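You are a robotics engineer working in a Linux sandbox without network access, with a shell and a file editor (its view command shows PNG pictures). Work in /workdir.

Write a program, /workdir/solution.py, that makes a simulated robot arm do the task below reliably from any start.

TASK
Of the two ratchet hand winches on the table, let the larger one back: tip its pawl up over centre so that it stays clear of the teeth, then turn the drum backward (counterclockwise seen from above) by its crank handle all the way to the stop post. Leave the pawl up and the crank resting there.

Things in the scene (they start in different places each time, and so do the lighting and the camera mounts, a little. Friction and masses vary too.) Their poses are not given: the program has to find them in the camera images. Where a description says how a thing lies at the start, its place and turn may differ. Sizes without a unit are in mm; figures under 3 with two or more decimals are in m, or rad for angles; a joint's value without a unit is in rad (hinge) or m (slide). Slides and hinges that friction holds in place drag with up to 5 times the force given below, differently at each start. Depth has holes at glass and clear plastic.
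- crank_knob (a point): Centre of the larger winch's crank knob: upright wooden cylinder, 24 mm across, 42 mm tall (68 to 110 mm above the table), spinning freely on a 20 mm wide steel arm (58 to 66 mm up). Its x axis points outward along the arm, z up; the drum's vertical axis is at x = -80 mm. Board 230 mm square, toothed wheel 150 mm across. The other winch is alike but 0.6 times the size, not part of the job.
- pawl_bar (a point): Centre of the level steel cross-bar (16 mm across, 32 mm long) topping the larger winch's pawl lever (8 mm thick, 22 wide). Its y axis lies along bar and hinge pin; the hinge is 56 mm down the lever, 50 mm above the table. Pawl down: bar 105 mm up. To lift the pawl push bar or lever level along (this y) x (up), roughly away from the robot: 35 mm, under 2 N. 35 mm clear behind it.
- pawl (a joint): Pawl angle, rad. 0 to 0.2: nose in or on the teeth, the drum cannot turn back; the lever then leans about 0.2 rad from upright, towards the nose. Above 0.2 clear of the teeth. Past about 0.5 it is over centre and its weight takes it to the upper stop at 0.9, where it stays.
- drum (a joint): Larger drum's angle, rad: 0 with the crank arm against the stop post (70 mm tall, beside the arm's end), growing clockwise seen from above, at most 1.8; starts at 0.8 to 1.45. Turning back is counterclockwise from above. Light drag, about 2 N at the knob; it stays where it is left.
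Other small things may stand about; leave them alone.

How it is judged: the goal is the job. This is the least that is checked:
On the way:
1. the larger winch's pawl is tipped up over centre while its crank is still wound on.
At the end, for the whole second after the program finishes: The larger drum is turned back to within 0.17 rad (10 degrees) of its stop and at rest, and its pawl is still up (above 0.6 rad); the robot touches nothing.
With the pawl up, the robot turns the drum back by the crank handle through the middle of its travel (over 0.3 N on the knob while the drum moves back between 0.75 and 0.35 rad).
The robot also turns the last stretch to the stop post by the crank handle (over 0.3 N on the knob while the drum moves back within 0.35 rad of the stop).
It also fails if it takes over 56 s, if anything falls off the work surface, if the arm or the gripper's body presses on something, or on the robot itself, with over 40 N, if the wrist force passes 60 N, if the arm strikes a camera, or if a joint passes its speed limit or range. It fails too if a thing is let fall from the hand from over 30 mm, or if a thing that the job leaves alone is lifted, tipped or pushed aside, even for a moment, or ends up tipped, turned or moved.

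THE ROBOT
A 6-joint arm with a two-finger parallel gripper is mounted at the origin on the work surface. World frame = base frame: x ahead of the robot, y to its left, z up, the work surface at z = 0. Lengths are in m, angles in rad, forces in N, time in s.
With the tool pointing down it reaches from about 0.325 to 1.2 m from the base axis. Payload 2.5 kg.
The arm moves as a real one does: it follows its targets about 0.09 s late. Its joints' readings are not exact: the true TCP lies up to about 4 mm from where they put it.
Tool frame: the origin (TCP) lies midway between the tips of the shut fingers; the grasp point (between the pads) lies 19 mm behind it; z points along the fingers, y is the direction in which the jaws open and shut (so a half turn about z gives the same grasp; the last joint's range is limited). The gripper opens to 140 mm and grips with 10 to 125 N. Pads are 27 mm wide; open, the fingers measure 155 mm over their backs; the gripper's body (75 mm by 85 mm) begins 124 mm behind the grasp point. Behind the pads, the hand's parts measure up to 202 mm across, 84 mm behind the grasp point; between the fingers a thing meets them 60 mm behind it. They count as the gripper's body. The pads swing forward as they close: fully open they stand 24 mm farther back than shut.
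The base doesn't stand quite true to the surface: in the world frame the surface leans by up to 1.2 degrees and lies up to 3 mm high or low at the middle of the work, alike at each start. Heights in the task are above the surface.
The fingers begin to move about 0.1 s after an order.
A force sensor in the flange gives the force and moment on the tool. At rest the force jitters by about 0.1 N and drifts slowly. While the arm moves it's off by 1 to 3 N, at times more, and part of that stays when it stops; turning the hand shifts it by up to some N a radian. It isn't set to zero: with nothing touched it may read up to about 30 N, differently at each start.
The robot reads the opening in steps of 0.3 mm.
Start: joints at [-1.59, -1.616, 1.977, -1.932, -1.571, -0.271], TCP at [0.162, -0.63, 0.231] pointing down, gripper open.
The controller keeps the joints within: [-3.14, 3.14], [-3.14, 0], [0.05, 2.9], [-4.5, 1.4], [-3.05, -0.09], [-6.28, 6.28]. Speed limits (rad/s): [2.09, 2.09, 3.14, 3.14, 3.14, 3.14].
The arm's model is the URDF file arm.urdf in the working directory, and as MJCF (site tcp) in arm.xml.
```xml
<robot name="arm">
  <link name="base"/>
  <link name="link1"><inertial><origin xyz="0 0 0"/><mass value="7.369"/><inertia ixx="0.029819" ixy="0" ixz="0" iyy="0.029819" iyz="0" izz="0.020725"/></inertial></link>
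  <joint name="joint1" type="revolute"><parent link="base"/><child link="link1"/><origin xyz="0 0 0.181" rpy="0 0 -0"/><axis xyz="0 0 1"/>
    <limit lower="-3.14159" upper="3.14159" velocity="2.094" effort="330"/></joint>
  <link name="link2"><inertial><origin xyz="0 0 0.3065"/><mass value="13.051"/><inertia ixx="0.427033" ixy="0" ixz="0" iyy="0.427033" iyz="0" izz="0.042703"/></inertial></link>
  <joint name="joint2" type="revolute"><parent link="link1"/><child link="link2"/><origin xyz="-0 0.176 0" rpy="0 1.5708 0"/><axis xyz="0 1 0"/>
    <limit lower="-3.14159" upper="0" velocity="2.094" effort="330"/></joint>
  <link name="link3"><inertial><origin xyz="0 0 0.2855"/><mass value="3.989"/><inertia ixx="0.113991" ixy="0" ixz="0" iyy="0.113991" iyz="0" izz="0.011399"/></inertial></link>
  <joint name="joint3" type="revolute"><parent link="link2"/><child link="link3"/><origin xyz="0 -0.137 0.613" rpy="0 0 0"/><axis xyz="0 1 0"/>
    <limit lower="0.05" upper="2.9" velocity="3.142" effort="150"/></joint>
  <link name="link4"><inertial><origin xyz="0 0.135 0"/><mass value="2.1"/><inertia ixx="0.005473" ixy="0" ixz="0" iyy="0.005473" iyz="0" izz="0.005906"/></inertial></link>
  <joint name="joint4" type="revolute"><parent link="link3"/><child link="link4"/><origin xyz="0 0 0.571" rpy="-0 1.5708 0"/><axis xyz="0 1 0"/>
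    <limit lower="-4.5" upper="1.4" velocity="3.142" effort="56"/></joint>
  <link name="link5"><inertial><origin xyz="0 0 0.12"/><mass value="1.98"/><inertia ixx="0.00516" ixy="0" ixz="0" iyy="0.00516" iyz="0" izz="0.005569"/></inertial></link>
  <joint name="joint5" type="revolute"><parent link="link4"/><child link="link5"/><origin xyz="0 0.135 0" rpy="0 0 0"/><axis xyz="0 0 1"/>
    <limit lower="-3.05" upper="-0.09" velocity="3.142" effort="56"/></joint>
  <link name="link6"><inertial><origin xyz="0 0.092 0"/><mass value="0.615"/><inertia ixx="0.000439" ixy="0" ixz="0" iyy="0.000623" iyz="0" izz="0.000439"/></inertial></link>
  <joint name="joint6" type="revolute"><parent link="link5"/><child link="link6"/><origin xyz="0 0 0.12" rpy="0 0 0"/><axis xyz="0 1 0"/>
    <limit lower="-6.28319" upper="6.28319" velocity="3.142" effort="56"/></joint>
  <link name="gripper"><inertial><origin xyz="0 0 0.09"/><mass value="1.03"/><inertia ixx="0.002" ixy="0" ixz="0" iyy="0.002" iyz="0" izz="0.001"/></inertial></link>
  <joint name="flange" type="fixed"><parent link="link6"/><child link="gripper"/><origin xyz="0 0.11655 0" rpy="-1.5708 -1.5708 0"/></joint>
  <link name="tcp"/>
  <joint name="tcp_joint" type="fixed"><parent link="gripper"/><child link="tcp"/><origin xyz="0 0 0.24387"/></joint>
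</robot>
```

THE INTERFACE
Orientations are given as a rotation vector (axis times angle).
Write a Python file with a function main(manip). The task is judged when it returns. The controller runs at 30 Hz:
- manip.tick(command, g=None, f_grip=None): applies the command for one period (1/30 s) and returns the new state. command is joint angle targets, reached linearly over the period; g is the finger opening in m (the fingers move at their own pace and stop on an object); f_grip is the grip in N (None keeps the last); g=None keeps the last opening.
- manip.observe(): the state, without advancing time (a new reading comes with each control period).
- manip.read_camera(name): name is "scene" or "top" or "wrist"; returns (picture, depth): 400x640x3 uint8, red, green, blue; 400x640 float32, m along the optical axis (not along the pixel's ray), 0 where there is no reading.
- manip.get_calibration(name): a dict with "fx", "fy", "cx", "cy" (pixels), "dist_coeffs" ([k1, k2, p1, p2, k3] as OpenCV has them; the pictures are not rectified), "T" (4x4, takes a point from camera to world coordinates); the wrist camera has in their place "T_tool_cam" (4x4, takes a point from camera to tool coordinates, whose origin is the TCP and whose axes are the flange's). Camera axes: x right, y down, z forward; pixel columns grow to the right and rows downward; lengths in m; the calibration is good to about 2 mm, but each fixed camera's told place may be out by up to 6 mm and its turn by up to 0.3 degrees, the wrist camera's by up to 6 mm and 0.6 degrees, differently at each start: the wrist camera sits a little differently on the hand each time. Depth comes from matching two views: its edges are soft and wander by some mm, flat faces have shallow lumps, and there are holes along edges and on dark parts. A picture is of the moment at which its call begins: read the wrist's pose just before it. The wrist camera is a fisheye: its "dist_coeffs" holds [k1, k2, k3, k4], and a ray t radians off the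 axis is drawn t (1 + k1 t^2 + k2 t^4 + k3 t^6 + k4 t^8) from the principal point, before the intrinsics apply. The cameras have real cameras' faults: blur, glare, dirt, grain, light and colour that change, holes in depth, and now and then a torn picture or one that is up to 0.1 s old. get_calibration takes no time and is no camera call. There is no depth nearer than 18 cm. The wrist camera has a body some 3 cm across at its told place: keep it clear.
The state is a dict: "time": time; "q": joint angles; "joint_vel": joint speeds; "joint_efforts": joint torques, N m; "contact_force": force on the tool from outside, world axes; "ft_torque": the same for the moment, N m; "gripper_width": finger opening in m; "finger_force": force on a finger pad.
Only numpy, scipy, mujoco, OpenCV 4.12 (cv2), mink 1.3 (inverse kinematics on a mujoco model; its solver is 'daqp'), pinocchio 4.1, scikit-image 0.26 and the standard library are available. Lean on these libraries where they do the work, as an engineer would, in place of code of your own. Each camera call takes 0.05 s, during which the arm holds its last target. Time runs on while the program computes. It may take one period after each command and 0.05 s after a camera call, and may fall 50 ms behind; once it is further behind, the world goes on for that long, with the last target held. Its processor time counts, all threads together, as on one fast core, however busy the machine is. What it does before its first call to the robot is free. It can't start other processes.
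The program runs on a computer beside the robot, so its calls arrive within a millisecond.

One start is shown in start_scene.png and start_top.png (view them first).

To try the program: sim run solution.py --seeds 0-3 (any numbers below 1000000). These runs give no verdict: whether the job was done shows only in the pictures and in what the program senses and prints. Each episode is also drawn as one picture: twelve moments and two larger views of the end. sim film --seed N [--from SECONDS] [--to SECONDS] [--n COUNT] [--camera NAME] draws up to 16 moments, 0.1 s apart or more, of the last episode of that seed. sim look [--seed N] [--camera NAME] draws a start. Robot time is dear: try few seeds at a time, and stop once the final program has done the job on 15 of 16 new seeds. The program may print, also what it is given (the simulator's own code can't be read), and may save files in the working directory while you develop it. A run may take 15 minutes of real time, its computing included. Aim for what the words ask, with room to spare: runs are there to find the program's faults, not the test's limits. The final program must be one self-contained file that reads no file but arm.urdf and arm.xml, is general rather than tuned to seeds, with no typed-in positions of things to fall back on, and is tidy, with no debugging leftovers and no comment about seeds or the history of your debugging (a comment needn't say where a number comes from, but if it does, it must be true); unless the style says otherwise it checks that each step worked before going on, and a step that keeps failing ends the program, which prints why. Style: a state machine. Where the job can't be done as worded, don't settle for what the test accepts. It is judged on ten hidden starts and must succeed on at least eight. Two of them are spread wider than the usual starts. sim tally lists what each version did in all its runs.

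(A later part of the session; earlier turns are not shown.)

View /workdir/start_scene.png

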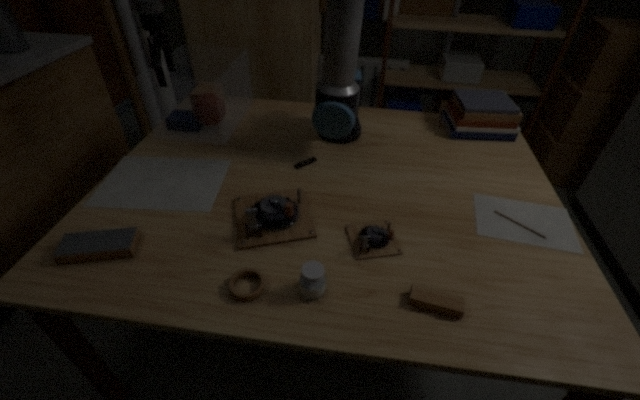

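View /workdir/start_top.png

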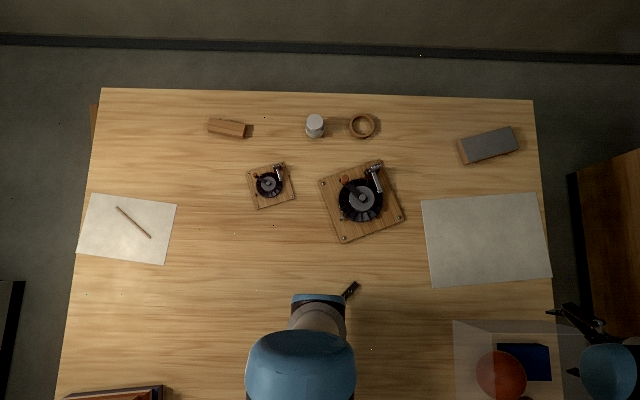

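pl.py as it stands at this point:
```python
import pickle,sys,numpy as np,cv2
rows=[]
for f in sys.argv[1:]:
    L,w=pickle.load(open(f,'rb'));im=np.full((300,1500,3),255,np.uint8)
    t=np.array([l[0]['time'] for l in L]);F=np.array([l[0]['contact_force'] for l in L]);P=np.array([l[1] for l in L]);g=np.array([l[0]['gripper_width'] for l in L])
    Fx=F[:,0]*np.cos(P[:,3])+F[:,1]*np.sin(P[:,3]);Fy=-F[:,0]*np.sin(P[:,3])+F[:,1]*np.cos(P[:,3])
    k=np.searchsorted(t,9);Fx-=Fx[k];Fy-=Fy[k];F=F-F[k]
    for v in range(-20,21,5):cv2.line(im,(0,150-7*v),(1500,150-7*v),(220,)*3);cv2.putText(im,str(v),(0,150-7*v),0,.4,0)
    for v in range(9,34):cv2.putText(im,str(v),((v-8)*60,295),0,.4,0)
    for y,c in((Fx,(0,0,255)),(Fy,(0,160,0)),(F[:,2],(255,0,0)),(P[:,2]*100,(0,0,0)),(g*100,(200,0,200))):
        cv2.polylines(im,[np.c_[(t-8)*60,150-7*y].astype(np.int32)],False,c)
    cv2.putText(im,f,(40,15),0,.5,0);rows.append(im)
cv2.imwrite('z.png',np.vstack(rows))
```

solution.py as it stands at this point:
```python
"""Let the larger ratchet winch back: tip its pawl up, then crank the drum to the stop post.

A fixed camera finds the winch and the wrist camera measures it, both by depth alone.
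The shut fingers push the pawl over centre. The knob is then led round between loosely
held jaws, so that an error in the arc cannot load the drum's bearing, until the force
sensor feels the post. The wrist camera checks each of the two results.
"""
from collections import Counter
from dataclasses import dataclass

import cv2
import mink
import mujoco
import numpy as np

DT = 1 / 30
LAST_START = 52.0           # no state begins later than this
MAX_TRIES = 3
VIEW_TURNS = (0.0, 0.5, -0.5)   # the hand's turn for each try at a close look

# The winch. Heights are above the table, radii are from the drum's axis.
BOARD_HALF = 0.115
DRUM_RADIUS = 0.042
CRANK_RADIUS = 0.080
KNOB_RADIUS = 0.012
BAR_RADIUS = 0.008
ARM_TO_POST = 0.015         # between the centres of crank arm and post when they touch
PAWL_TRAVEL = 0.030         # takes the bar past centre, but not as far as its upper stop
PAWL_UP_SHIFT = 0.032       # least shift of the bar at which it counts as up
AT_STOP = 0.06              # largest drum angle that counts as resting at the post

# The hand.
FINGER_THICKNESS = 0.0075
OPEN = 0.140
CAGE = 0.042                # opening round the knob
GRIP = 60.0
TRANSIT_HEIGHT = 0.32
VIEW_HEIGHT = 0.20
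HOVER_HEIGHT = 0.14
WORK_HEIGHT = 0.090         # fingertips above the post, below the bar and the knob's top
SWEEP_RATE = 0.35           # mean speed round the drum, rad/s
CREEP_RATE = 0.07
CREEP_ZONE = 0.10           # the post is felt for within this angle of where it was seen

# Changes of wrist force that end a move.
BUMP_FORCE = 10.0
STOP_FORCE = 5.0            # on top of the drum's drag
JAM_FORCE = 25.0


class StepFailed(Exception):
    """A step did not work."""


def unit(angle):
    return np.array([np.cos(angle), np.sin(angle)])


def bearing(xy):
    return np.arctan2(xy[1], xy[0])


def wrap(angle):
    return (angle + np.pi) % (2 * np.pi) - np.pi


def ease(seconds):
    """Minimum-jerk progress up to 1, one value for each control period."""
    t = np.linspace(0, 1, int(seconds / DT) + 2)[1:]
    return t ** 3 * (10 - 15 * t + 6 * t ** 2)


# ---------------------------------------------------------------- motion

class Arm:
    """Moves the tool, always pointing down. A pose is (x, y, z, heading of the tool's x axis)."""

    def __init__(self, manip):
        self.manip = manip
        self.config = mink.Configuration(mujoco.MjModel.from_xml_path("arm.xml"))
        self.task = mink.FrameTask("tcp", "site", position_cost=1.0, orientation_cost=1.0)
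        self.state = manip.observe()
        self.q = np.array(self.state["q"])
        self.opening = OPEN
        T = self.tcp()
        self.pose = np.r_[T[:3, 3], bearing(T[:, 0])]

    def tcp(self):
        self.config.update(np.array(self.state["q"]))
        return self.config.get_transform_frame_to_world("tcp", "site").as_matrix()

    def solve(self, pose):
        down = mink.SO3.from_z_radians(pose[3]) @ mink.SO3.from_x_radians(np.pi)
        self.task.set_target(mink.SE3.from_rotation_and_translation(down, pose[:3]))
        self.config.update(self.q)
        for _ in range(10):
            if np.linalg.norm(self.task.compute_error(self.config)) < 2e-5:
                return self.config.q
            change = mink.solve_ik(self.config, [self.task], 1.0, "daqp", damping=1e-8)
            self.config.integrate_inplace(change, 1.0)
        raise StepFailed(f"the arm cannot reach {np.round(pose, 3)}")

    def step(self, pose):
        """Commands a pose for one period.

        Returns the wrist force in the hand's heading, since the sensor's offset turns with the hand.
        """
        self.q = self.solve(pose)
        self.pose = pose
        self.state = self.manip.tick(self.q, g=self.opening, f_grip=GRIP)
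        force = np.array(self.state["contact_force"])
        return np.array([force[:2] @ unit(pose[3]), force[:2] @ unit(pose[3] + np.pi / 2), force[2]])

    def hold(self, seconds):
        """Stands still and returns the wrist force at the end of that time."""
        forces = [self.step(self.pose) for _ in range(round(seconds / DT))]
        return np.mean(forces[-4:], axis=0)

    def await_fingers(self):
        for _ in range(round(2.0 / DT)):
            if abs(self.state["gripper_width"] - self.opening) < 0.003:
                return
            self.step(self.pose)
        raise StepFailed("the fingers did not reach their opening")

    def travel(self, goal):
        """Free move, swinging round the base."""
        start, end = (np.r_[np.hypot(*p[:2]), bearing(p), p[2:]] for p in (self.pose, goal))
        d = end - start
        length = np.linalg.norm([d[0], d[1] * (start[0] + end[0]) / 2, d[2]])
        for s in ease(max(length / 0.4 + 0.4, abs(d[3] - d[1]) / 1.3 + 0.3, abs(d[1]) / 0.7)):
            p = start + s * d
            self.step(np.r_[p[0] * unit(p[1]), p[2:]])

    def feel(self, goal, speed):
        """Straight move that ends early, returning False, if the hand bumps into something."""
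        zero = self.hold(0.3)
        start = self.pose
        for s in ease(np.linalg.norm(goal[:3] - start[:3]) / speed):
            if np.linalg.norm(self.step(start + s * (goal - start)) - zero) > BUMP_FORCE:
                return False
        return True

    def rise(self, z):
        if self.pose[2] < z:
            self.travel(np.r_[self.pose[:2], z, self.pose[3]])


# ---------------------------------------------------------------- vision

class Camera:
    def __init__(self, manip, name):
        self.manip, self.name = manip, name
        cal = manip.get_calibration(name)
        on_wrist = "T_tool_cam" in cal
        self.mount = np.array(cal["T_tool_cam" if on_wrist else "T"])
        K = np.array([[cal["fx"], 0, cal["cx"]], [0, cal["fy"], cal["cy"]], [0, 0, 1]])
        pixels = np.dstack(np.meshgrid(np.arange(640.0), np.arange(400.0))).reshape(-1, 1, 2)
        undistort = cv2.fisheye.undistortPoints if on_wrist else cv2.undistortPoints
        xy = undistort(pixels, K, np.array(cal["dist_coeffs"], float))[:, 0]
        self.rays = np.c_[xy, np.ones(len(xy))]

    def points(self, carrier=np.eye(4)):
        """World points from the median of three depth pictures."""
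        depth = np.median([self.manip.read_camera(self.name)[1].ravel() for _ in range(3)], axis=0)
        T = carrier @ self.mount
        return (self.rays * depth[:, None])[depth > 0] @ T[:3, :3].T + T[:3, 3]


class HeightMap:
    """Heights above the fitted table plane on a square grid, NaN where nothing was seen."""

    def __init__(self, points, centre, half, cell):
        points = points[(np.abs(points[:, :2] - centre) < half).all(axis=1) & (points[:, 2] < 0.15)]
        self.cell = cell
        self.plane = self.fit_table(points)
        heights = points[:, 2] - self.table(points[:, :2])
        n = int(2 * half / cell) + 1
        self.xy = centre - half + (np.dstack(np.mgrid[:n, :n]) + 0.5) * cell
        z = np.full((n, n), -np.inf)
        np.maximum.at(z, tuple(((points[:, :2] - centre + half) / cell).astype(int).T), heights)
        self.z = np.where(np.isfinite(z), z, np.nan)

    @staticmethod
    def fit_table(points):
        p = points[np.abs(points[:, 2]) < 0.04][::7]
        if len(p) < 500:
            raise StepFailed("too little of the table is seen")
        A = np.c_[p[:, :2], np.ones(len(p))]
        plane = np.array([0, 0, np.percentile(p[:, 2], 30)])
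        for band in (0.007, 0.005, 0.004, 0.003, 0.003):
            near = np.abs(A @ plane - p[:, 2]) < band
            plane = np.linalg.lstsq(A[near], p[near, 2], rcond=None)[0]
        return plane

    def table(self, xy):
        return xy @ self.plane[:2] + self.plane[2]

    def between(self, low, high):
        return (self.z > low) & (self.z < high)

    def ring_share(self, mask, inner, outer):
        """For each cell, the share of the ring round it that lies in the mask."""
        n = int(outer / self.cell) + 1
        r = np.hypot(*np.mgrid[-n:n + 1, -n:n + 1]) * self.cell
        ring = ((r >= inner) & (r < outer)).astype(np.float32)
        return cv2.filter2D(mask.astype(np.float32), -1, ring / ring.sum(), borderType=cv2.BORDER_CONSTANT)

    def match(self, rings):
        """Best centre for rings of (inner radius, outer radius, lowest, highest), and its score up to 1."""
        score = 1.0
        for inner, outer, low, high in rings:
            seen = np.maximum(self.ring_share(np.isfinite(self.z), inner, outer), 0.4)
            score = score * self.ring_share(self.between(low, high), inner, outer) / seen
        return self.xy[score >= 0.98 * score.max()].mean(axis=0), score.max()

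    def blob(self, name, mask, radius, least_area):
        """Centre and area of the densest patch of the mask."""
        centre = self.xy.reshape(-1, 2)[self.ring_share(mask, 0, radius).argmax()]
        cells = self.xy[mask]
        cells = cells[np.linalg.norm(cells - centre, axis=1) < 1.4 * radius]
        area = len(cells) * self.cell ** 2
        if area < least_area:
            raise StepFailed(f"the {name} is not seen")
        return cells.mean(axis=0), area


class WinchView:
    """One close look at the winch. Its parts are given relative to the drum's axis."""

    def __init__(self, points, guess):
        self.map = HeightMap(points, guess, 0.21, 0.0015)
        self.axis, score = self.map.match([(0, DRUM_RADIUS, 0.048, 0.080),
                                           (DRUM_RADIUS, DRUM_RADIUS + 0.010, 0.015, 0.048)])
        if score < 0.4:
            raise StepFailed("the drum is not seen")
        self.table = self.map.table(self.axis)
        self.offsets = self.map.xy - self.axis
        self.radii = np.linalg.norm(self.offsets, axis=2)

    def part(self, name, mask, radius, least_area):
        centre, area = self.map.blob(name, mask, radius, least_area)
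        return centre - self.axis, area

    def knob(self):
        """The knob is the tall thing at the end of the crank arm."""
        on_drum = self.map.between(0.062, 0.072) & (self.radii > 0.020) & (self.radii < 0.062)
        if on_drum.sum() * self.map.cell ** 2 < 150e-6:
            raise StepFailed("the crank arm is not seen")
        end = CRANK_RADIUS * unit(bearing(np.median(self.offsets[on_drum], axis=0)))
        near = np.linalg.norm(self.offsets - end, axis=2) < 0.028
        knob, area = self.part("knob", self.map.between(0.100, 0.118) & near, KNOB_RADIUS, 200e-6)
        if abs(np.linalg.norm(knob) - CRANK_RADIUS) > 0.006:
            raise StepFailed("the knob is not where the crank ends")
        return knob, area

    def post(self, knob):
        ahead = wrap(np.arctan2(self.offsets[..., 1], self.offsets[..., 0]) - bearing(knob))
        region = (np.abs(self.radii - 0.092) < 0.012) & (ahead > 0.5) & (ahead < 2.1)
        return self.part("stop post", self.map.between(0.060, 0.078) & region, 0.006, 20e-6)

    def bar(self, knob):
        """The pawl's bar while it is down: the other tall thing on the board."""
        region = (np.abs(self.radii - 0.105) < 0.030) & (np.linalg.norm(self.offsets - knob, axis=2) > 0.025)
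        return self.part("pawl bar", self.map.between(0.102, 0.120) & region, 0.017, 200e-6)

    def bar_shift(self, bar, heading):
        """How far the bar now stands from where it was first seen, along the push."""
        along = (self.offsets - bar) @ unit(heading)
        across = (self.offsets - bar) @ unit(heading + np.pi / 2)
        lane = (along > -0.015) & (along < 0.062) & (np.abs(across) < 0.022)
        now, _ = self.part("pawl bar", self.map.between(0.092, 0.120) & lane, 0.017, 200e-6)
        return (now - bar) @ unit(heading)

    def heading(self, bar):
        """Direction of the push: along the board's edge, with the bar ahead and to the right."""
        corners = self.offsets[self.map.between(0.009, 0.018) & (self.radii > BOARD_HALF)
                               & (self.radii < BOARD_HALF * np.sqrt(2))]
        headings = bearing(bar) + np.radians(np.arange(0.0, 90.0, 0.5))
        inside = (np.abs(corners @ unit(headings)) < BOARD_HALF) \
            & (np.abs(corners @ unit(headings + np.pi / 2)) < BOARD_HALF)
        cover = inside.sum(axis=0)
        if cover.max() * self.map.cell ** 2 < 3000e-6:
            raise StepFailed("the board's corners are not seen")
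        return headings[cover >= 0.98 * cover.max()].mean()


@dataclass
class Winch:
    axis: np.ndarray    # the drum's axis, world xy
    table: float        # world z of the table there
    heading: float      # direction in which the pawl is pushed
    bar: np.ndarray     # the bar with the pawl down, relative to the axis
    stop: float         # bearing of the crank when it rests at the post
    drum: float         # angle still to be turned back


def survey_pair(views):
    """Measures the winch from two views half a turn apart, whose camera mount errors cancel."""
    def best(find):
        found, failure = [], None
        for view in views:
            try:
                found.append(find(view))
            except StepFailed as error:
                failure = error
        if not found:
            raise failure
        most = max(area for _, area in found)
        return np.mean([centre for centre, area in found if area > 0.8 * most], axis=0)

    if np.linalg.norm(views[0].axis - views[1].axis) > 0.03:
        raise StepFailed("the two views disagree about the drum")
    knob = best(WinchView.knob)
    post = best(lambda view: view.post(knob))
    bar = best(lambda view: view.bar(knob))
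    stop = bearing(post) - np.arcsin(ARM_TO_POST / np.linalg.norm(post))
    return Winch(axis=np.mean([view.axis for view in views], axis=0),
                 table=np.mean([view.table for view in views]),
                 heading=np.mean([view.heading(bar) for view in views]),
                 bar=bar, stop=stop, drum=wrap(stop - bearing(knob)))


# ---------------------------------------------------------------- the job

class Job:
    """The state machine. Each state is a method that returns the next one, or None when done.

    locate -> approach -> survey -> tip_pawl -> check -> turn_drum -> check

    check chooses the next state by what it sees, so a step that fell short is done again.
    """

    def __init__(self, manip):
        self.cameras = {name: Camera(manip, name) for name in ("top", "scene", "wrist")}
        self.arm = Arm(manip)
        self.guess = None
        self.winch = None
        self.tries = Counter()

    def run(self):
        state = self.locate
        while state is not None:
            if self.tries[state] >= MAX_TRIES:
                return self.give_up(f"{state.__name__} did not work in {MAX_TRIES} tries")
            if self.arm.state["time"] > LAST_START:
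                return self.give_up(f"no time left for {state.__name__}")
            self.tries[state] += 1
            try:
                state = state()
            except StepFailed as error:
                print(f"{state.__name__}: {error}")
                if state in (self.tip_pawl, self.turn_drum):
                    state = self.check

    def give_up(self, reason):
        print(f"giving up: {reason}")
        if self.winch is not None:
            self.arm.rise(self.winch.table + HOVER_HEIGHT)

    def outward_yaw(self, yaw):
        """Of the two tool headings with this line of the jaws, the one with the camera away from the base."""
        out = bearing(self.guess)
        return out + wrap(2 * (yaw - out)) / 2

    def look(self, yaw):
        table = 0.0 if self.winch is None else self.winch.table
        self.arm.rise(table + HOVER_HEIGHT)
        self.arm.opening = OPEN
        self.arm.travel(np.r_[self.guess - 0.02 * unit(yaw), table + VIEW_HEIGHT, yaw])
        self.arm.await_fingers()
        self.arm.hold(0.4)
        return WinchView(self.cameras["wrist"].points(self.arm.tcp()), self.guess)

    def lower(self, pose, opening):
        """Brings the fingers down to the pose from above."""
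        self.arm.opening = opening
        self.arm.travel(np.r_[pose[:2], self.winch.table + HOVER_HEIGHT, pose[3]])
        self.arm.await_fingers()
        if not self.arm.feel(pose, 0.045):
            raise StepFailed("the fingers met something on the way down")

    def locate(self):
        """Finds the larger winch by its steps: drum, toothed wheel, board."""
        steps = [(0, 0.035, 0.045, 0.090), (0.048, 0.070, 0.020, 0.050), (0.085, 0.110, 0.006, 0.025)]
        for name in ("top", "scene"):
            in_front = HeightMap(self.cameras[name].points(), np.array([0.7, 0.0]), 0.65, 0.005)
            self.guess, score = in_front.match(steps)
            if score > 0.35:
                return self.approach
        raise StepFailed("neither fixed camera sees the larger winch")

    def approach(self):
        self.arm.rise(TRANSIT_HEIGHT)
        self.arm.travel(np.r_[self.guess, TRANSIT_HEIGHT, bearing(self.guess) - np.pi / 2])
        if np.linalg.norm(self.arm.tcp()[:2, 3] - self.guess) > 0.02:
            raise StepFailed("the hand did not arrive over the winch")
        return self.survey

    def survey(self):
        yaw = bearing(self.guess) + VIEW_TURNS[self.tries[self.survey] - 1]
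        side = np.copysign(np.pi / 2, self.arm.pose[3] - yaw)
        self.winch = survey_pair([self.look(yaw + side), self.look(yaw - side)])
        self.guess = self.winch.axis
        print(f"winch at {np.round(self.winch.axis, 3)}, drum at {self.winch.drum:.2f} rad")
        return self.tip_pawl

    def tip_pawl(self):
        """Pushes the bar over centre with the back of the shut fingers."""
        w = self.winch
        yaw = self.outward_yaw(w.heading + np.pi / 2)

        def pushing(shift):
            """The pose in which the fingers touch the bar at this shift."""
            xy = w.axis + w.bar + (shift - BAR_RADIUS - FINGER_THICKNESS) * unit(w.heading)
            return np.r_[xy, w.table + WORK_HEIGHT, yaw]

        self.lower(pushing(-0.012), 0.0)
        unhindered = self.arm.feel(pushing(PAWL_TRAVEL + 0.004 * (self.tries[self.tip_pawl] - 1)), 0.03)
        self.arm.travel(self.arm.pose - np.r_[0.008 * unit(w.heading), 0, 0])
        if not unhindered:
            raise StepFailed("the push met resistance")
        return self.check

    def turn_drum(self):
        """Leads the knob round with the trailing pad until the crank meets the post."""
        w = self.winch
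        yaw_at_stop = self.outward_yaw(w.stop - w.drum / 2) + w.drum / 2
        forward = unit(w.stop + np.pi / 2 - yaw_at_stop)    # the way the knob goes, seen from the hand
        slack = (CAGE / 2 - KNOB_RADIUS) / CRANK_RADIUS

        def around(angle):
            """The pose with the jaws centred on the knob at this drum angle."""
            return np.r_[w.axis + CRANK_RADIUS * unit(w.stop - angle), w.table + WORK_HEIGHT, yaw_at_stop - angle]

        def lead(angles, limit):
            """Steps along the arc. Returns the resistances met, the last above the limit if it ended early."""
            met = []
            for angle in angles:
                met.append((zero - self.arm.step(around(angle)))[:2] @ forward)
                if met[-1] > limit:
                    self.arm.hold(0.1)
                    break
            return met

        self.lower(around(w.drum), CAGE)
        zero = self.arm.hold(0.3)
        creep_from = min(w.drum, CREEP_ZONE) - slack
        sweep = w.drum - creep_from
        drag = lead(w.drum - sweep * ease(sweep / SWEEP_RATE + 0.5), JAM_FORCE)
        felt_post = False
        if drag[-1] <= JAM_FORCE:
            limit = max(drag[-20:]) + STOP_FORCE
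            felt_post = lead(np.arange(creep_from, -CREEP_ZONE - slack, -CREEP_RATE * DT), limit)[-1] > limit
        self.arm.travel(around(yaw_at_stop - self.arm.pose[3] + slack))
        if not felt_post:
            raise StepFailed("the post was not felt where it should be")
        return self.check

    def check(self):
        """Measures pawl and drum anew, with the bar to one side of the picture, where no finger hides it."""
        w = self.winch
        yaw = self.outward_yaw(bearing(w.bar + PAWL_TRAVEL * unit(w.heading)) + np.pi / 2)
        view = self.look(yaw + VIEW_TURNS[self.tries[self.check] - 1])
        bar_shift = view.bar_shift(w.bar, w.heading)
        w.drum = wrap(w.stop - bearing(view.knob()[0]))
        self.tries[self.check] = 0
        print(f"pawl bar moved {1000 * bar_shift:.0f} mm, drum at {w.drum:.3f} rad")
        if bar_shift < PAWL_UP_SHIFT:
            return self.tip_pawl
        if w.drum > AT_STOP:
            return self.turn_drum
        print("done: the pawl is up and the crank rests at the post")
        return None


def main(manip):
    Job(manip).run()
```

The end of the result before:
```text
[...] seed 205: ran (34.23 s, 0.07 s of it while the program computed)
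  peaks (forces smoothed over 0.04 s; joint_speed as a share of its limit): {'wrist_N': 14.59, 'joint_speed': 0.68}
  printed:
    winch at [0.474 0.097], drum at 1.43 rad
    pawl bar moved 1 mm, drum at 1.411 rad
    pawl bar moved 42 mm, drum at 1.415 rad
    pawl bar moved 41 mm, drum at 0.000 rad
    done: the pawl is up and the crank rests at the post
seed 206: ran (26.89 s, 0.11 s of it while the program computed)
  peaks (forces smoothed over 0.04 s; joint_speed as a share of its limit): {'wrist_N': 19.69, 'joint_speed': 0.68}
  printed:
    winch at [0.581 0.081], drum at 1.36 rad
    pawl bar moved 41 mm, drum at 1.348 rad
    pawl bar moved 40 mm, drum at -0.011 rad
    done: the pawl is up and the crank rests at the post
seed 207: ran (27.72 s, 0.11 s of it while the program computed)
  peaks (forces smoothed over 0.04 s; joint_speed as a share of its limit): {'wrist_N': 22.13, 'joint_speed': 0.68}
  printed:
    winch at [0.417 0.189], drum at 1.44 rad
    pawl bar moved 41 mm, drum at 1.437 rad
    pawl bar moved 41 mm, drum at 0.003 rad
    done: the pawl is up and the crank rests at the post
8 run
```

```bash
cd /workdir; f=$(sim film --seed 205 --from 10.6 --to 13.9 --n 12 --camera wrist | awk '{print $2}'); cp $f z.png
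```

View /workdir/z.png

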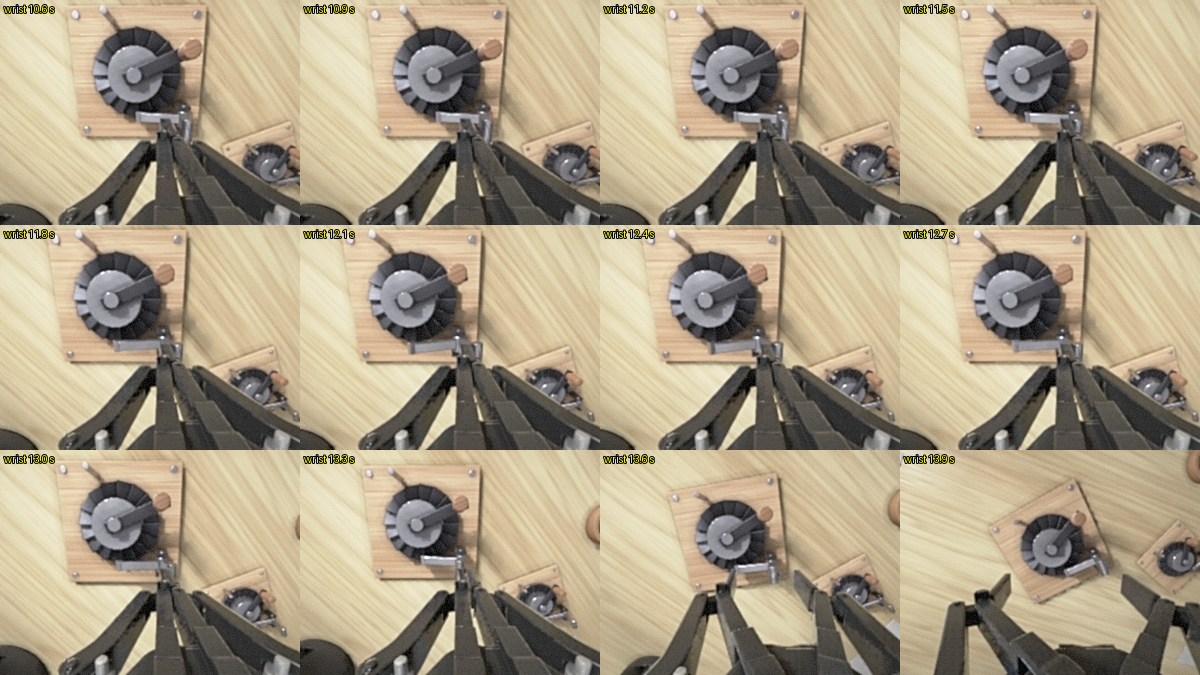

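```bash
cd /workdir; python - <<'E'
s=open('solution.py').read()
def R(a,b):
    global s
    assert s.count(a)==1,a
    s=s.replace(a,b)
R("PAWL_TRAVEL = 0.030         # takes the bar past centre, but not as far as its upper stop\n",
  "PAWL_PUSH = 0.028           # takes the bar about to centre, well short of its upper stop\nPAWL_TRAVEL = 0.042         # takes it to the upper stop\n")
R("BUMP_FORCE = 10.0\n","BUMP_FORCE = 10.0\nTOUCH_FORCE = 3.5\n")
R('''    def rise(self, z):''','''    def touch(self, goal):
        """Creeps straight on until the hand is lightly resisted or arrives."""
        zero = self.hold(0.2)
        steps = int(np.linalg.norm(goal[:3] - self.pose[:3]) / (TOUCH_SPEED * DT))
        for pose in np.linspace(self.pose, goal, steps):
            if np.linalg.norm(self.step(pose) - zero) > TOUCH_FORCE:
                return

    def rise(self, z):''')
R("SWEEP_RATE =","TOUCH_SPEED = 0.006\nSWEEP_RATE =")
R('''        unhindered = self.arm.feel(pushing(PAWL_TRAVEL + 0.004 * (self.tries[self.tip_pawl] - 1)), 0.03)
''','''        unhindered = self.arm.feel(pushing(PAWL_PUSH), 0.03)
        if unhindered:
            self.arm.touch(pushing(PAWL_TRAVEL))
''')
R("Pushes the bar over centre with the back of the shut fingers.","Pushes the bar over centre with the back of the shut fingers, and follows it to its stop.")
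open('solution.py','w').write(s)
E
rm data/L_*; cat solution.py tail.py > dev.py; sim run dev.py --seeds 102,205 | grep -v Winch; python pl.py data/L_*
```

View /workdir/z.png

```text
seed 102: ran (27.33 s, 0.05 s of it while the program computed)
  peaks (forces smoothed over 0.04 s; joint_speed as a share of its limit): {'wrist_N': 16.1, 'joint_speed': 0.68}
  printed:
    winch at [0.519 0.166], drum at 0.96 rad
    pawl bar moved 40 mm, drum at 0.947 rad
    pawl bar moved 40 mm, drum at 0.006 rad
    done: the pawl is up and the crank rests at the post
seed 205: ran (30.0 s, 0.15 s of it while the program computed)
  peaks (forces smoothed over 0.04 s; joint_speed as a share of its limit): {'wrist_N': 13.3, 'joint_speed': 0.68}
  printed:
    winch at [0.474 0.097], drum at 1.43 rad
    pawl bar moved 41 mm, drum at 1.421 rad
    pawl bar moved 41 mm, drum at -0.003 rad
    done: the pawl is up and the crank rests at the post
seed 102 drawn, picture: /workdir/pics/film_29_102.png
seed 205 drawn, picture: /workdir/pics/film_29_205.png
2 run
```

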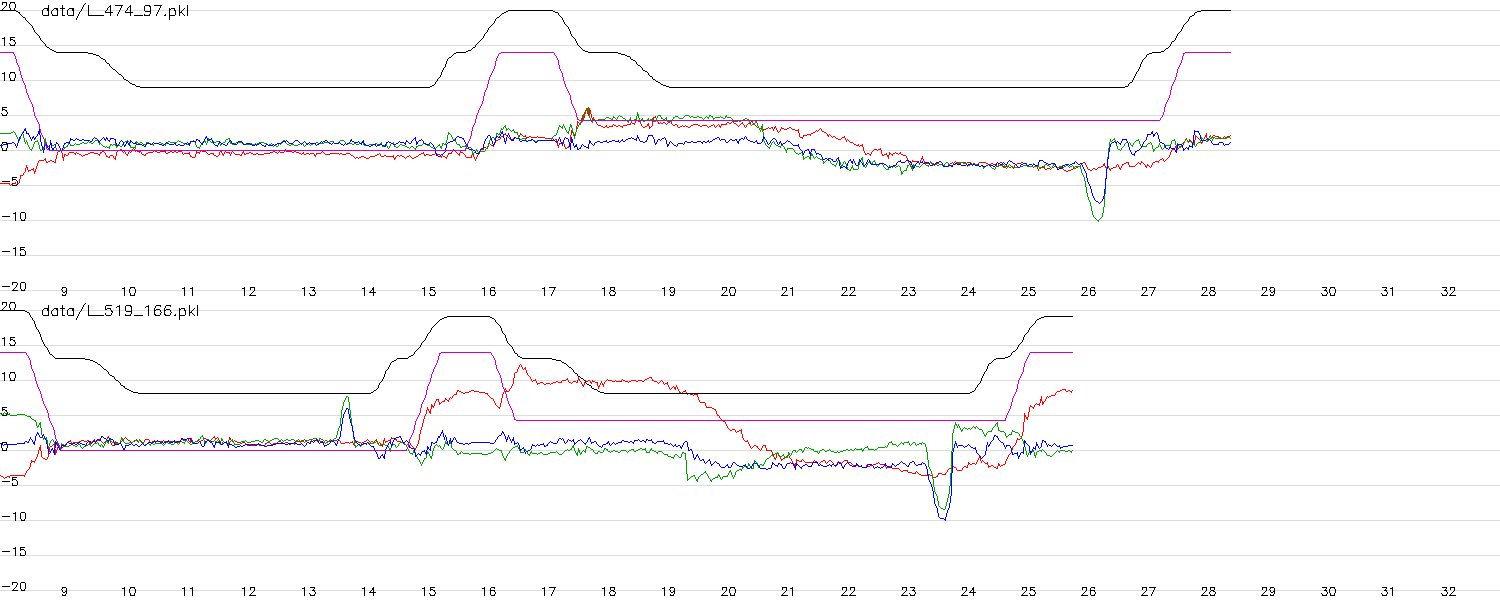

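```bash
cd /workdir; python - <<'E'
import pickle,glob,numpy as np
for f in glob.glob('data/L_*'):
    L,w=pickle.load(open(f,'rb'));L=[l for l in L if l[1][2]>.13]
    F=np.array([l[0]['contact_force'][:2] for l in L])@[1,1j];y=np.array([l[1][3] for l in L])
    A=np.c_[np.ones(len(y)),np.exp(1j*y)];c=np.linalg.lstsq(A,F,rcond=None)[0];print(f,'world-fixed',abs(c[0]).round(1),'hand-fixed',abs(c[1]).round(1),'rms',np.std(A@c-F).round(1))
E
```

```text
data/L_474_97.pkl world-fixed 5.1 hand-fixed 1.8 rms 1.0
data/L_519_166.pkl world-fixed 13.3 hand-fixed 0.5 rms 1.1
```

```bash
cd /workdir; python - <<'E'
s=open('solution.py').read()
def R(a,b):
    global s
    assert s.count(a)==1,a
    s=s.replace(a,b)
R('''        """Commands a pose for one period.

        Returns the wrist force in the hand's heading, since the sensor's offset turns with the hand.
        """''','''        """Commands a pose for one period and returns the wrist force."""''')
R('''        force = np.array(self.state["contact_force"])
        return np.array([force[:2] @ unit(pose[3]), force[:2] @ unit(pose[3] + np.pi / 2), force[2]])
''','''        return np.array(self.state["contact_force"])
''')
R('''        forward = unit(w.stop + np.pi / 2 - yaw_at_stop)    # the way the knob goes, seen from the hand
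''','')
a=s.index("        def lead(");b=s.index("        self.arm.travel(around(yaw_at_stop")
s=s[:a]+'''        def lead(angles, limit):
            """Steps along the arc; ends early, returning True, if the resistance rises by the limit.

            The rise is taken against the recent past, as the sensor's offset shifts while the hand turns.
            """
            for angle in angles:
                force = self.arm.step(around(angle))
                rise = (np.median(recent, axis=0) - force)[:2] @ unit(w.stop - angle + np.pi / 2)
                recent.append(force)
                if rise > limit:
                    return True
            return False

        self.lower(around(w.drum), CAGE)
        recent = deque([self.arm.hold(0.3)], maxlen=round(1.2 / DT))
        creep_from = min(w.drum, CREEP_ZONE) - slack
        sweep = w.drum - creep_from
        jammed = lead(w.drum - sweep * ease(sweep / SWEEP_RATE + 0.5), JAM_FORCE)
        felt_post = not jammed and lead(np.arange(creep_from, -CREEP_ZONE - slack, -CREEP_RATE * DT), STOP_FORCE)
        self.arm.hold(0.1)
'''+s[b:]
R("import Counter","import Counter, deque")
R("JAM_FORCE = 25.0","JAM_FORCE = 20.0")
open('solution.py','w').write(s)
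E
sim run solution.py --seeds 300-307 | grep -v drawn
```

```text
seed 300: ran (28.03 s, 0.12 s of it while the program computed)
  peaks (forces smoothed over 0.04 s; joint_speed as a share of its limit): {'wrist_N': 15.83, 'joint_speed': 0.68}
  printed:
    winch at [ 0.475 -0.164], drum at 1.16 rad
    pawl bar moved 42 mm, drum at 1.140 rad
    pawl bar moved 42 mm, drum at -0.005 rad
    done: the pawl is up and the crank rests at the post
seed 301: ran (29.47 s, 0.05 s of it while the program computed)
  peaks (forces smoothed over 0.04 s; joint_speed as a share of its limit): {'wrist_N': 10.22, 'joint_speed': 0.68}
  printed:
    winch at [ 0.514 -0.065], drum at 1.17 rad
    pawl bar moved 42 mm, drum at 1.166 rad
    pawl bar moved 42 mm, drum at -0.017 rad
    done: the pawl is up and the crank rests at the post
seed 302: ran (32.53 s, 0.12 s of it while the program computed)
  peaks (forces smoothed over 0.04 s; joint_speed as a share of its limit): {'wrist_N': 18.62, 'joint_speed': 0.68}
  printed:
    winch at [ 0.492 -0.086], drum at 1.44 rad
    pawl bar moved 41 mm, drum at 1.424 rad
    pawl bar moved 41 mm, drum at 0.003 rad
    done: the pawl is up and the crank rests at the post
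seed 303: ran (30.9 s, 0.12 s of it while the program computed)
  peaks (forces smoothed over 0.04 s; joint_speed as a share of its limit): {'wrist_N': 20.16, 'joint_speed': 0.68}
  printed:
    winch at [ 0.461 -0.18 ], drum at 0.99 rad
    pawl bar moved 40 mm, drum at 0.981 rad
    pawl bar moved 40 mm, drum at -0.005 rad
    done: the pawl is up and the crank rests at the post
seed 304: ran (31.17 s, 0.05 s of it while the program computed)
  peaks (forces smoothed over 0.04 s; joint_speed as a share of its limit): {'wrist_N': 18.03, 'joint_speed': 0.68}
  printed:
    winch at [0.545 0.126], drum at 0.82 rad
    pawl bar moved 42 mm, drum at 0.809 rad
    pawl bar moved 41 mm, drum at -0.004 rad
    done: the pawl is up and the crank rests at the post
seed 305: ran (31.4 s, 0.05 s of it while the program computed)
  peaks (forces smoothed over 0.04 s; joint_speed as a share of its limit): {'wrist_N': 18.38, 'joint_speed': 0.69}
  printed:
    winch at [ 0.465 -0.062], drum at 1.30 rad
    pawl bar moved 41 mm, drum at 1.288 rad
    pawl bar moved 41 mm, drum at 0.006 rad
    done: the pawl is up and the crank rests at the post
seed 306: ran (29.53 s, 0.12 s of it while the program computed)
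  peaks (forces smoothed over 0.04 s; joint_speed as a share of its limit): {'wrist_N': 11.74, 'joint_speed': 0.68}
  printed:
    winch at [ 0.484 -0.095], drum at 1.16 rad
    pawl bar moved 43 mm, drum at 1.177 rad
    pawl bar moved 42 mm, drum at -0.007 rad
    done: the pawl is up and the crank rests at the post
seed 307: ran (27.67 s, 0.05 s of it while the program computed)
  peaks (forces smoothed over 0.04 s; joint_speed as a share of its limit): {'wrist_N': 20.86, 'joint_speed': 0.68}
  printed:
    winch at [0.496 0.203], drum at 0.81 rad
    pawl bar moved 43 mm, drum at 0.802 rad
    pawl bar moved 41 mm, drum at -0.010 rad
    done: the pawl is up and the crank rests at the post
8 run
```

```bash
cd /workdir; sim run solution.py --seeds 308-315 | grep -v drawn; python - <<'E'
import cv2,glob,numpy as np
T=[]
for s in range(300,316):
    im=cv2.imread(glob.glob(f'pics/film_*_{s}.png')[0])[675:1075,80:560].copy();cv2.putText(im,str(s),(5,30),0,1,(0,0,255),2);T.append(im)
cv2.imwrite('z.png',np.vstack([np.hstack(T[i:i+4]) for i in range(0,16,4)]))
E
sim tally; cat solution.py | sed -n 1,60p
```

View /workdir/z.png

```text
seed 308: ran (31.09 s, 0.11 s of it while the program computed)
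  peaks (forces smoothed over 0.04 s; joint_speed as a share of its limit): {'wrist_N': 12.36, 'joint_speed': 0.68}
  printed:
    winch at [ 0.484 -0.161], drum at 1.08 rad
    pawl bar moved 45 mm, drum at 1.074 rad
    pawl bar moved 44 mm, drum at -0.008 rad
    done: the pawl is up and the crank rests at the post
seed 309: ran (28.33 s, 0.12 s of it while the program computed)
  peaks (forces smoothed over 0.04 s; joint_speed as a share of its limit): {'wrist_N': 18.2, 'joint_speed': 0.68}
  printed:
    winch at [0.548 0.178], drum at 0.93 rad
    pawl bar moved 40 mm, drum at 0.929 rad
    pawl bar moved 41 mm, drum at 0.012 rad
    done: the pawl is up and the crank rests at the post
seed 310: ran (28.23 s, 0.12 s of it while the program computed)
  peaks (forces smoothed over 0.04 s; joint_speed as a share of its limit): {'wrist_N': 16.62, 'joint_speed': 0.68}
  printed:
    winch at [0.542 0.237], drum at 0.80 rad
    pawl bar moved 43 mm, drum at 0.801 rad
    pawl bar moved 43 mm, drum at 0.006 rad
    done: the pawl is up and the crank rests at the post
seed 311: ran (28.02 s, 0.13 s of it while the program computed)
  peaks (forces smoothed over 0.04 s; joint_speed as a share of its limit): {'wrist_N': 19.24, 'joint_speed': 0.68}
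  printed:
    winch at [0.49  0.256], drum at 0.85 rad
    pawl bar moved 42 mm, drum at 0.852 rad
    pawl bar moved 42 mm, drum at 0.009 rad
    done: the pawl is up and the crank rests at the post
seed 312: ran (29.86 s, 0.11 s of it while the program computed)
  peaks (forces smoothed over 0.04 s; joint_speed as a share of its limit): {'wrist_N': 16.32, 'joint_speed': 0.68}
  printed:
    winch at [0.612 0.045], drum at 1.46 rad
    pawl bar moved 41 mm, drum at 1.438 rad
    pawl bar moved 40 mm, drum at -0.005 rad
    done: the pawl is up and the crank rests at the post
seed 313: ran (29.63 s, 0.18 s of it while the program computed)
  peaks (forces smoothed over 0.04 s; joint_speed as a share of its limit): {'wrist_N': 16.79, 'joint_speed': 0.69}
  printed:
    winch at [0.564 0.262], drum at 1.19 rad
    pawl bar moved 43 mm, drum at 1.181 rad
    pawl bar moved 42 mm, drum at 0.005 rad
    done: the pawl is up and the crank rests at the post
seed 314: ran (29.55 s, 0.1 s of it while the program computed)
  peaks (forces smoothed over 0.04 s; joint_speed as a share of its limit): {'wrist_N': 14.74, 'joint_speed': 0.68}
  printed:
    winch at [ 0.465 -0.204], drum at 1.13 rad
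    pawl bar moved 43 mm, drum at 1.144 rad
    pawl bar moved 43 mm, drum at -0.010 rad
    done: the pawl is up and the crank rests at the post
seed 315: ran (35.28 s, 0.16 s of it while the program computed)
  peaks (forces smoothed over 0.04 s; joint_speed as a share of its limit): {'wrist_N': 16.89, 'joint_speed': 0.69}
  printed:
    winch at [0.486 0.227], drum at 0.94 rad
    pawl bar moved 41 mm, drum at 0.928 rad
    pawl bar moved 40 mm, drum at -0.003 rad
    done: the pawl is up and the crank rests at the post
8 run
version 1, dump.py: 6 runs, on seeds 0-5; peak wrist force 0 N, highest fall 0 mm
version 2, dump2.py: 3 runs, on seeds 0-2; peak wrist force 2 N, highest fall 0 mm
version 3, dev.py: 3 runs, on seeds 0-2; peak wrist force 19 N, highest fall 0 mm
version 4, solution.py: 6 runs, on seeds 100-105; peak wrist force 22 N, highest fall 0 mm, largest shift of a thing to be left alone 0 mm
version 5, dev.py: 1 runs, on seeds 102; peak wrist force 17 N, highest fall 0 mm, largest shift of a thing to be left alone 0 mm
version 6, solution.py: 8 runs, on seeds 200-207; peak wrist force 22 N, highest fall 0 mm, largest shift of a thing to be left alone 0 mm
version 7, dev.py: 2 runs, on seeds 102,205; peak wrist force 16 N, highest fall 0 mm, largest shift of a thing to be left alone 0 mm
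version 8, solution.py as it stands: 16 runs, on seeds 300-315; peak wrist force 21 N, highest fall 0 mm
"""Let the larger ratchet winch back: tip its pawl up, then crank the drum to the stop post.

A fixed camera finds the winch and the wrist camera measures it, both by depth alone.
The shut fingers push the pawl over centre. The knob is then led round between loosely
held jaws, so that an error in the arc cannot load the drum's bearing, until the force
sensor feels the post. The wrist camera checks each of the two results.
"""
from collections import Counter, deque
from dataclasses import dataclass

import cv2
import mink
import mujoco
import numpy as np

DT = 1 / 30
LAST_START = 52.0           # no state begins later than this
MAX_TRIES = 3
VIEW_TURNS = (0.0, 0.5, -0.5)   # the hand's turn for each try at a close look

# The winch. Heights are above the table, radii are from the drum's axis.
BOARD_HALF = 0.115
DRUM_RADIUS = 0.042
CRANK_RADIUS = 0.080
KNOB_RADIUS = 0.012
BAR_RADIUS = 0.008
ARM_TO_POST = 0.015         # between the centres of crank arm and post when they touch
PAWL_PUSH = 0.028           # takes the bar about to centre, well short of its upper stop
PAWL_TRAVEL = 0.042         # takes it to the upper stop
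PAWL_UP_SHIFT = 0.032       # least shift of the bar at which it counts as up
AT_STOP = 0.06              # largest drum angle that counts as resting at the post

# The hand.
FINGER_THICKNESS = 0.0075
OPEN = 0.140
CAGE = 0.042                # opening round the knob
GRIP = 60.0
TRANSIT_HEIGHT = 0.32
VIEW_HEIGHT = 0.20
HOVER_HEIGHT = 0.14
WORK_HEIGHT = 0.090         # fingertips above the post, below the bar and the knob's top
TOUCH_SPEED = 0.006
SWEEP_RATE = 0.35           # mean speed round the drum, rad/s
CREEP_RATE = 0.07
CREEP_ZONE = 0.10           # the post is felt for within this angle of where it was seen

# Changes of wrist force that end a move.
BUMP_FORCE = 10.0
TOUCH_FORCE = 3.5
STOP_FORCE = 5.0            # on top of the drum's drag
JAM_FORCE = 20.0


class StepFailed(Exception):
    """A step did not work."""


def unit(angle):
    return np.array([np.cos(angle), np.sin(angle)])
```

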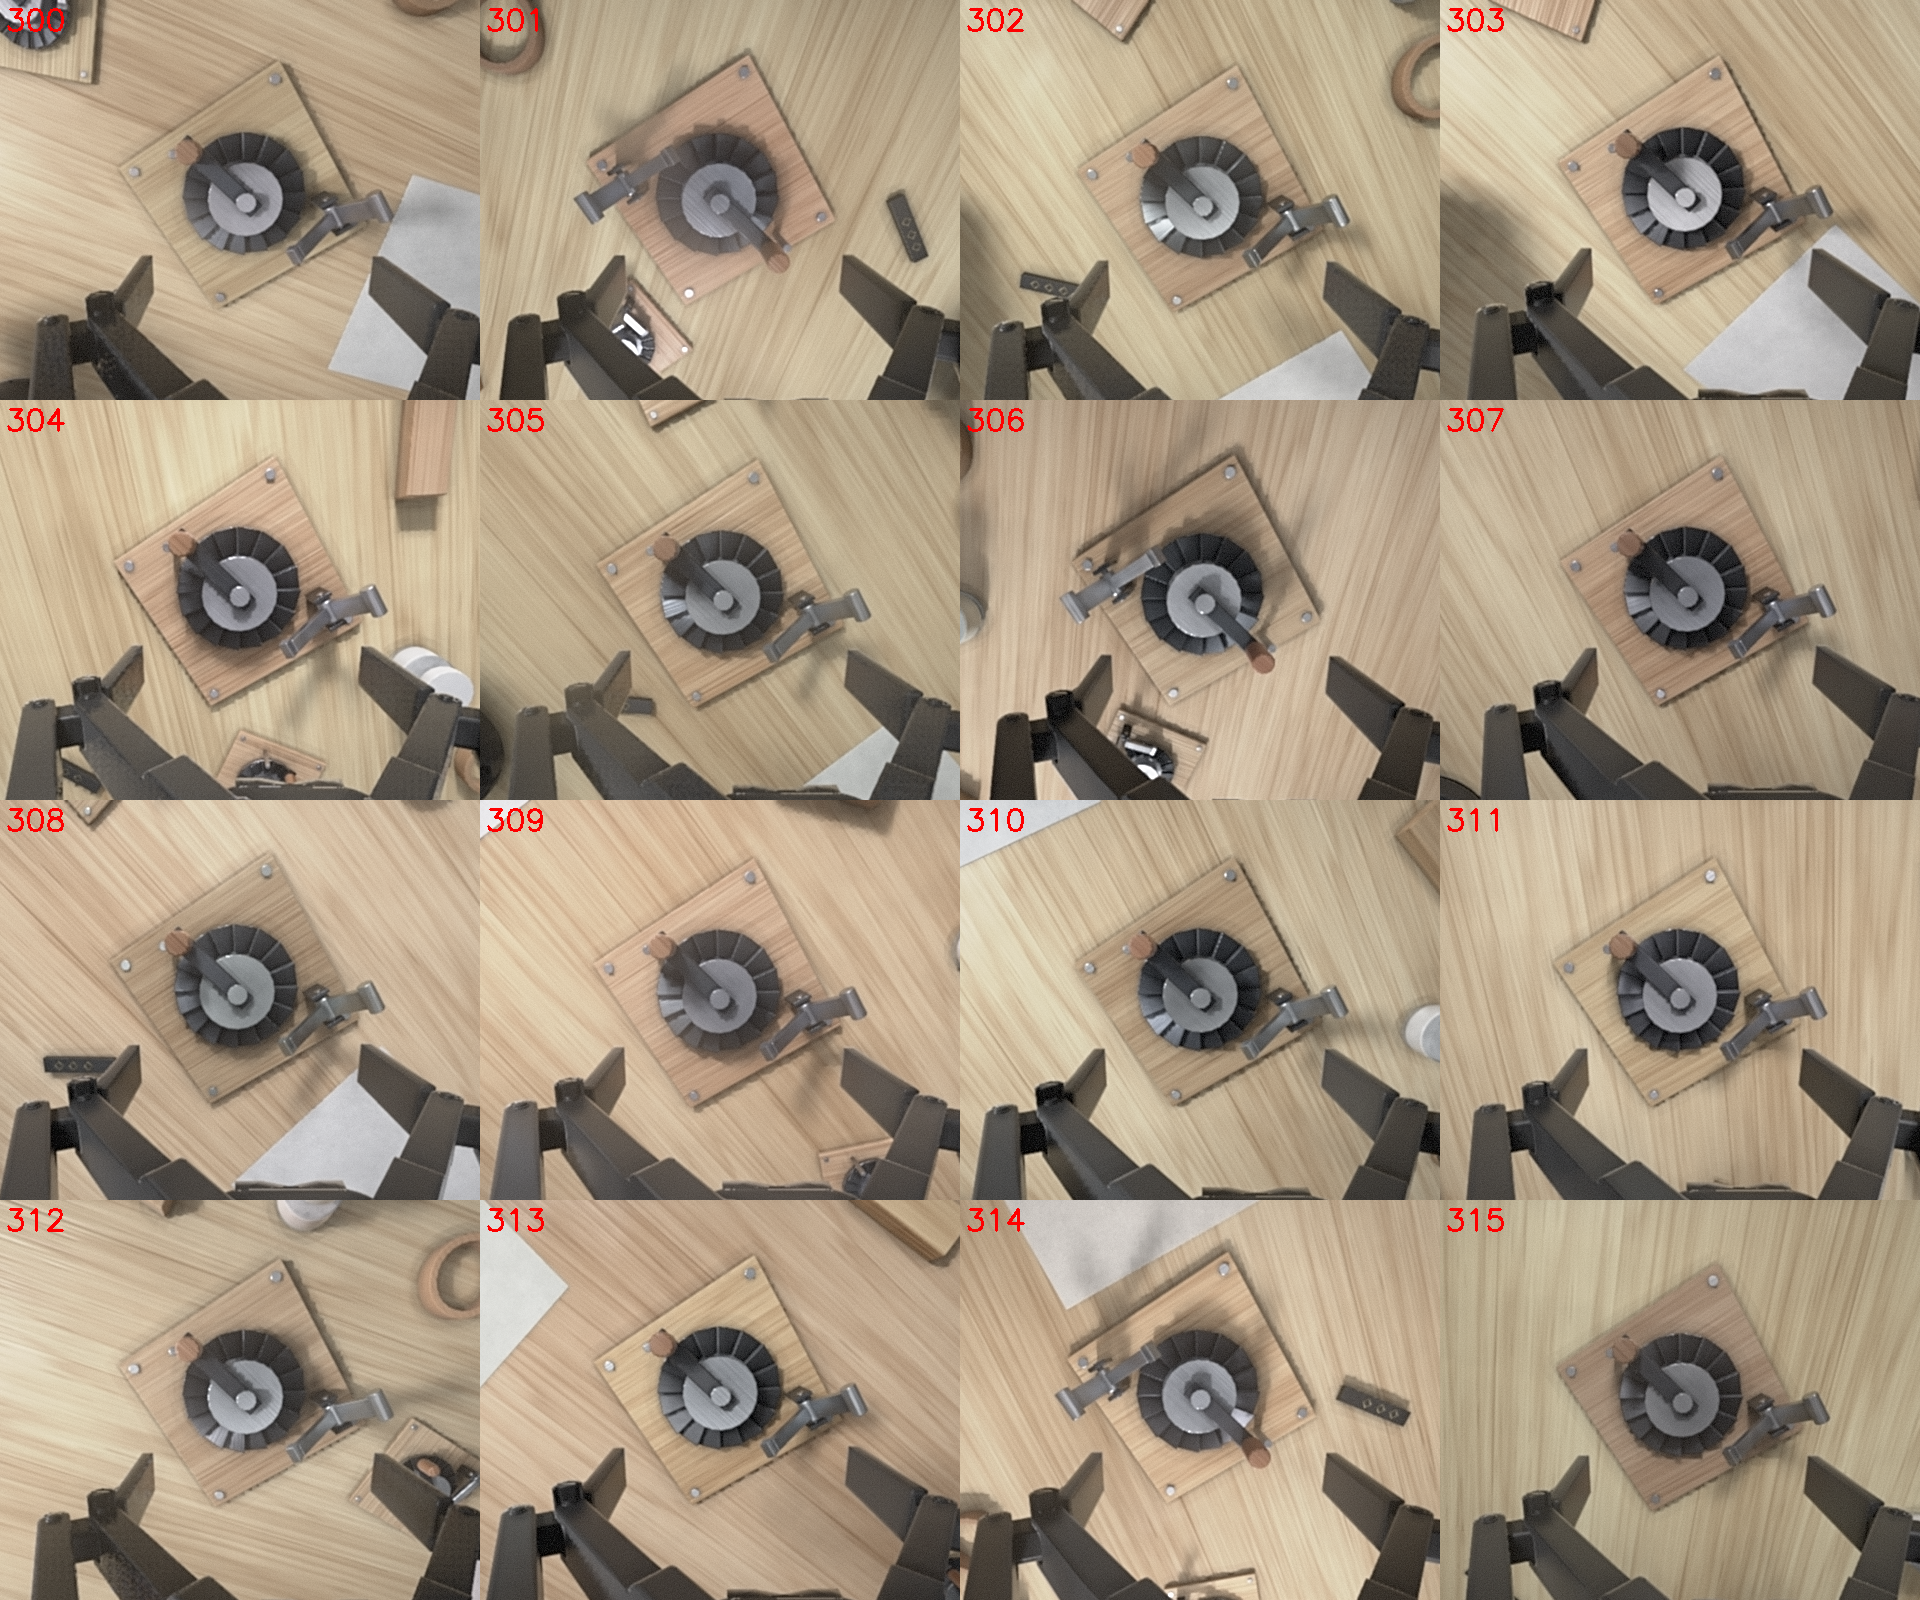

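```bash
cd /workdir; rm -rf base.py dev.py dump.py dump2.py kin.py pl.py t.py tail.py v1.py v2.py v3.py z.png data __pycache__; ls; sim tally | tail -1
```

```text
arm.urdf
arm.xml
pics
solution.py
start_scene.png
start_top.png
version 8, solution.py as it stands: 16 runs, on seeds 300-315; peak wrist force 21 N, highest fall 0 mm
```

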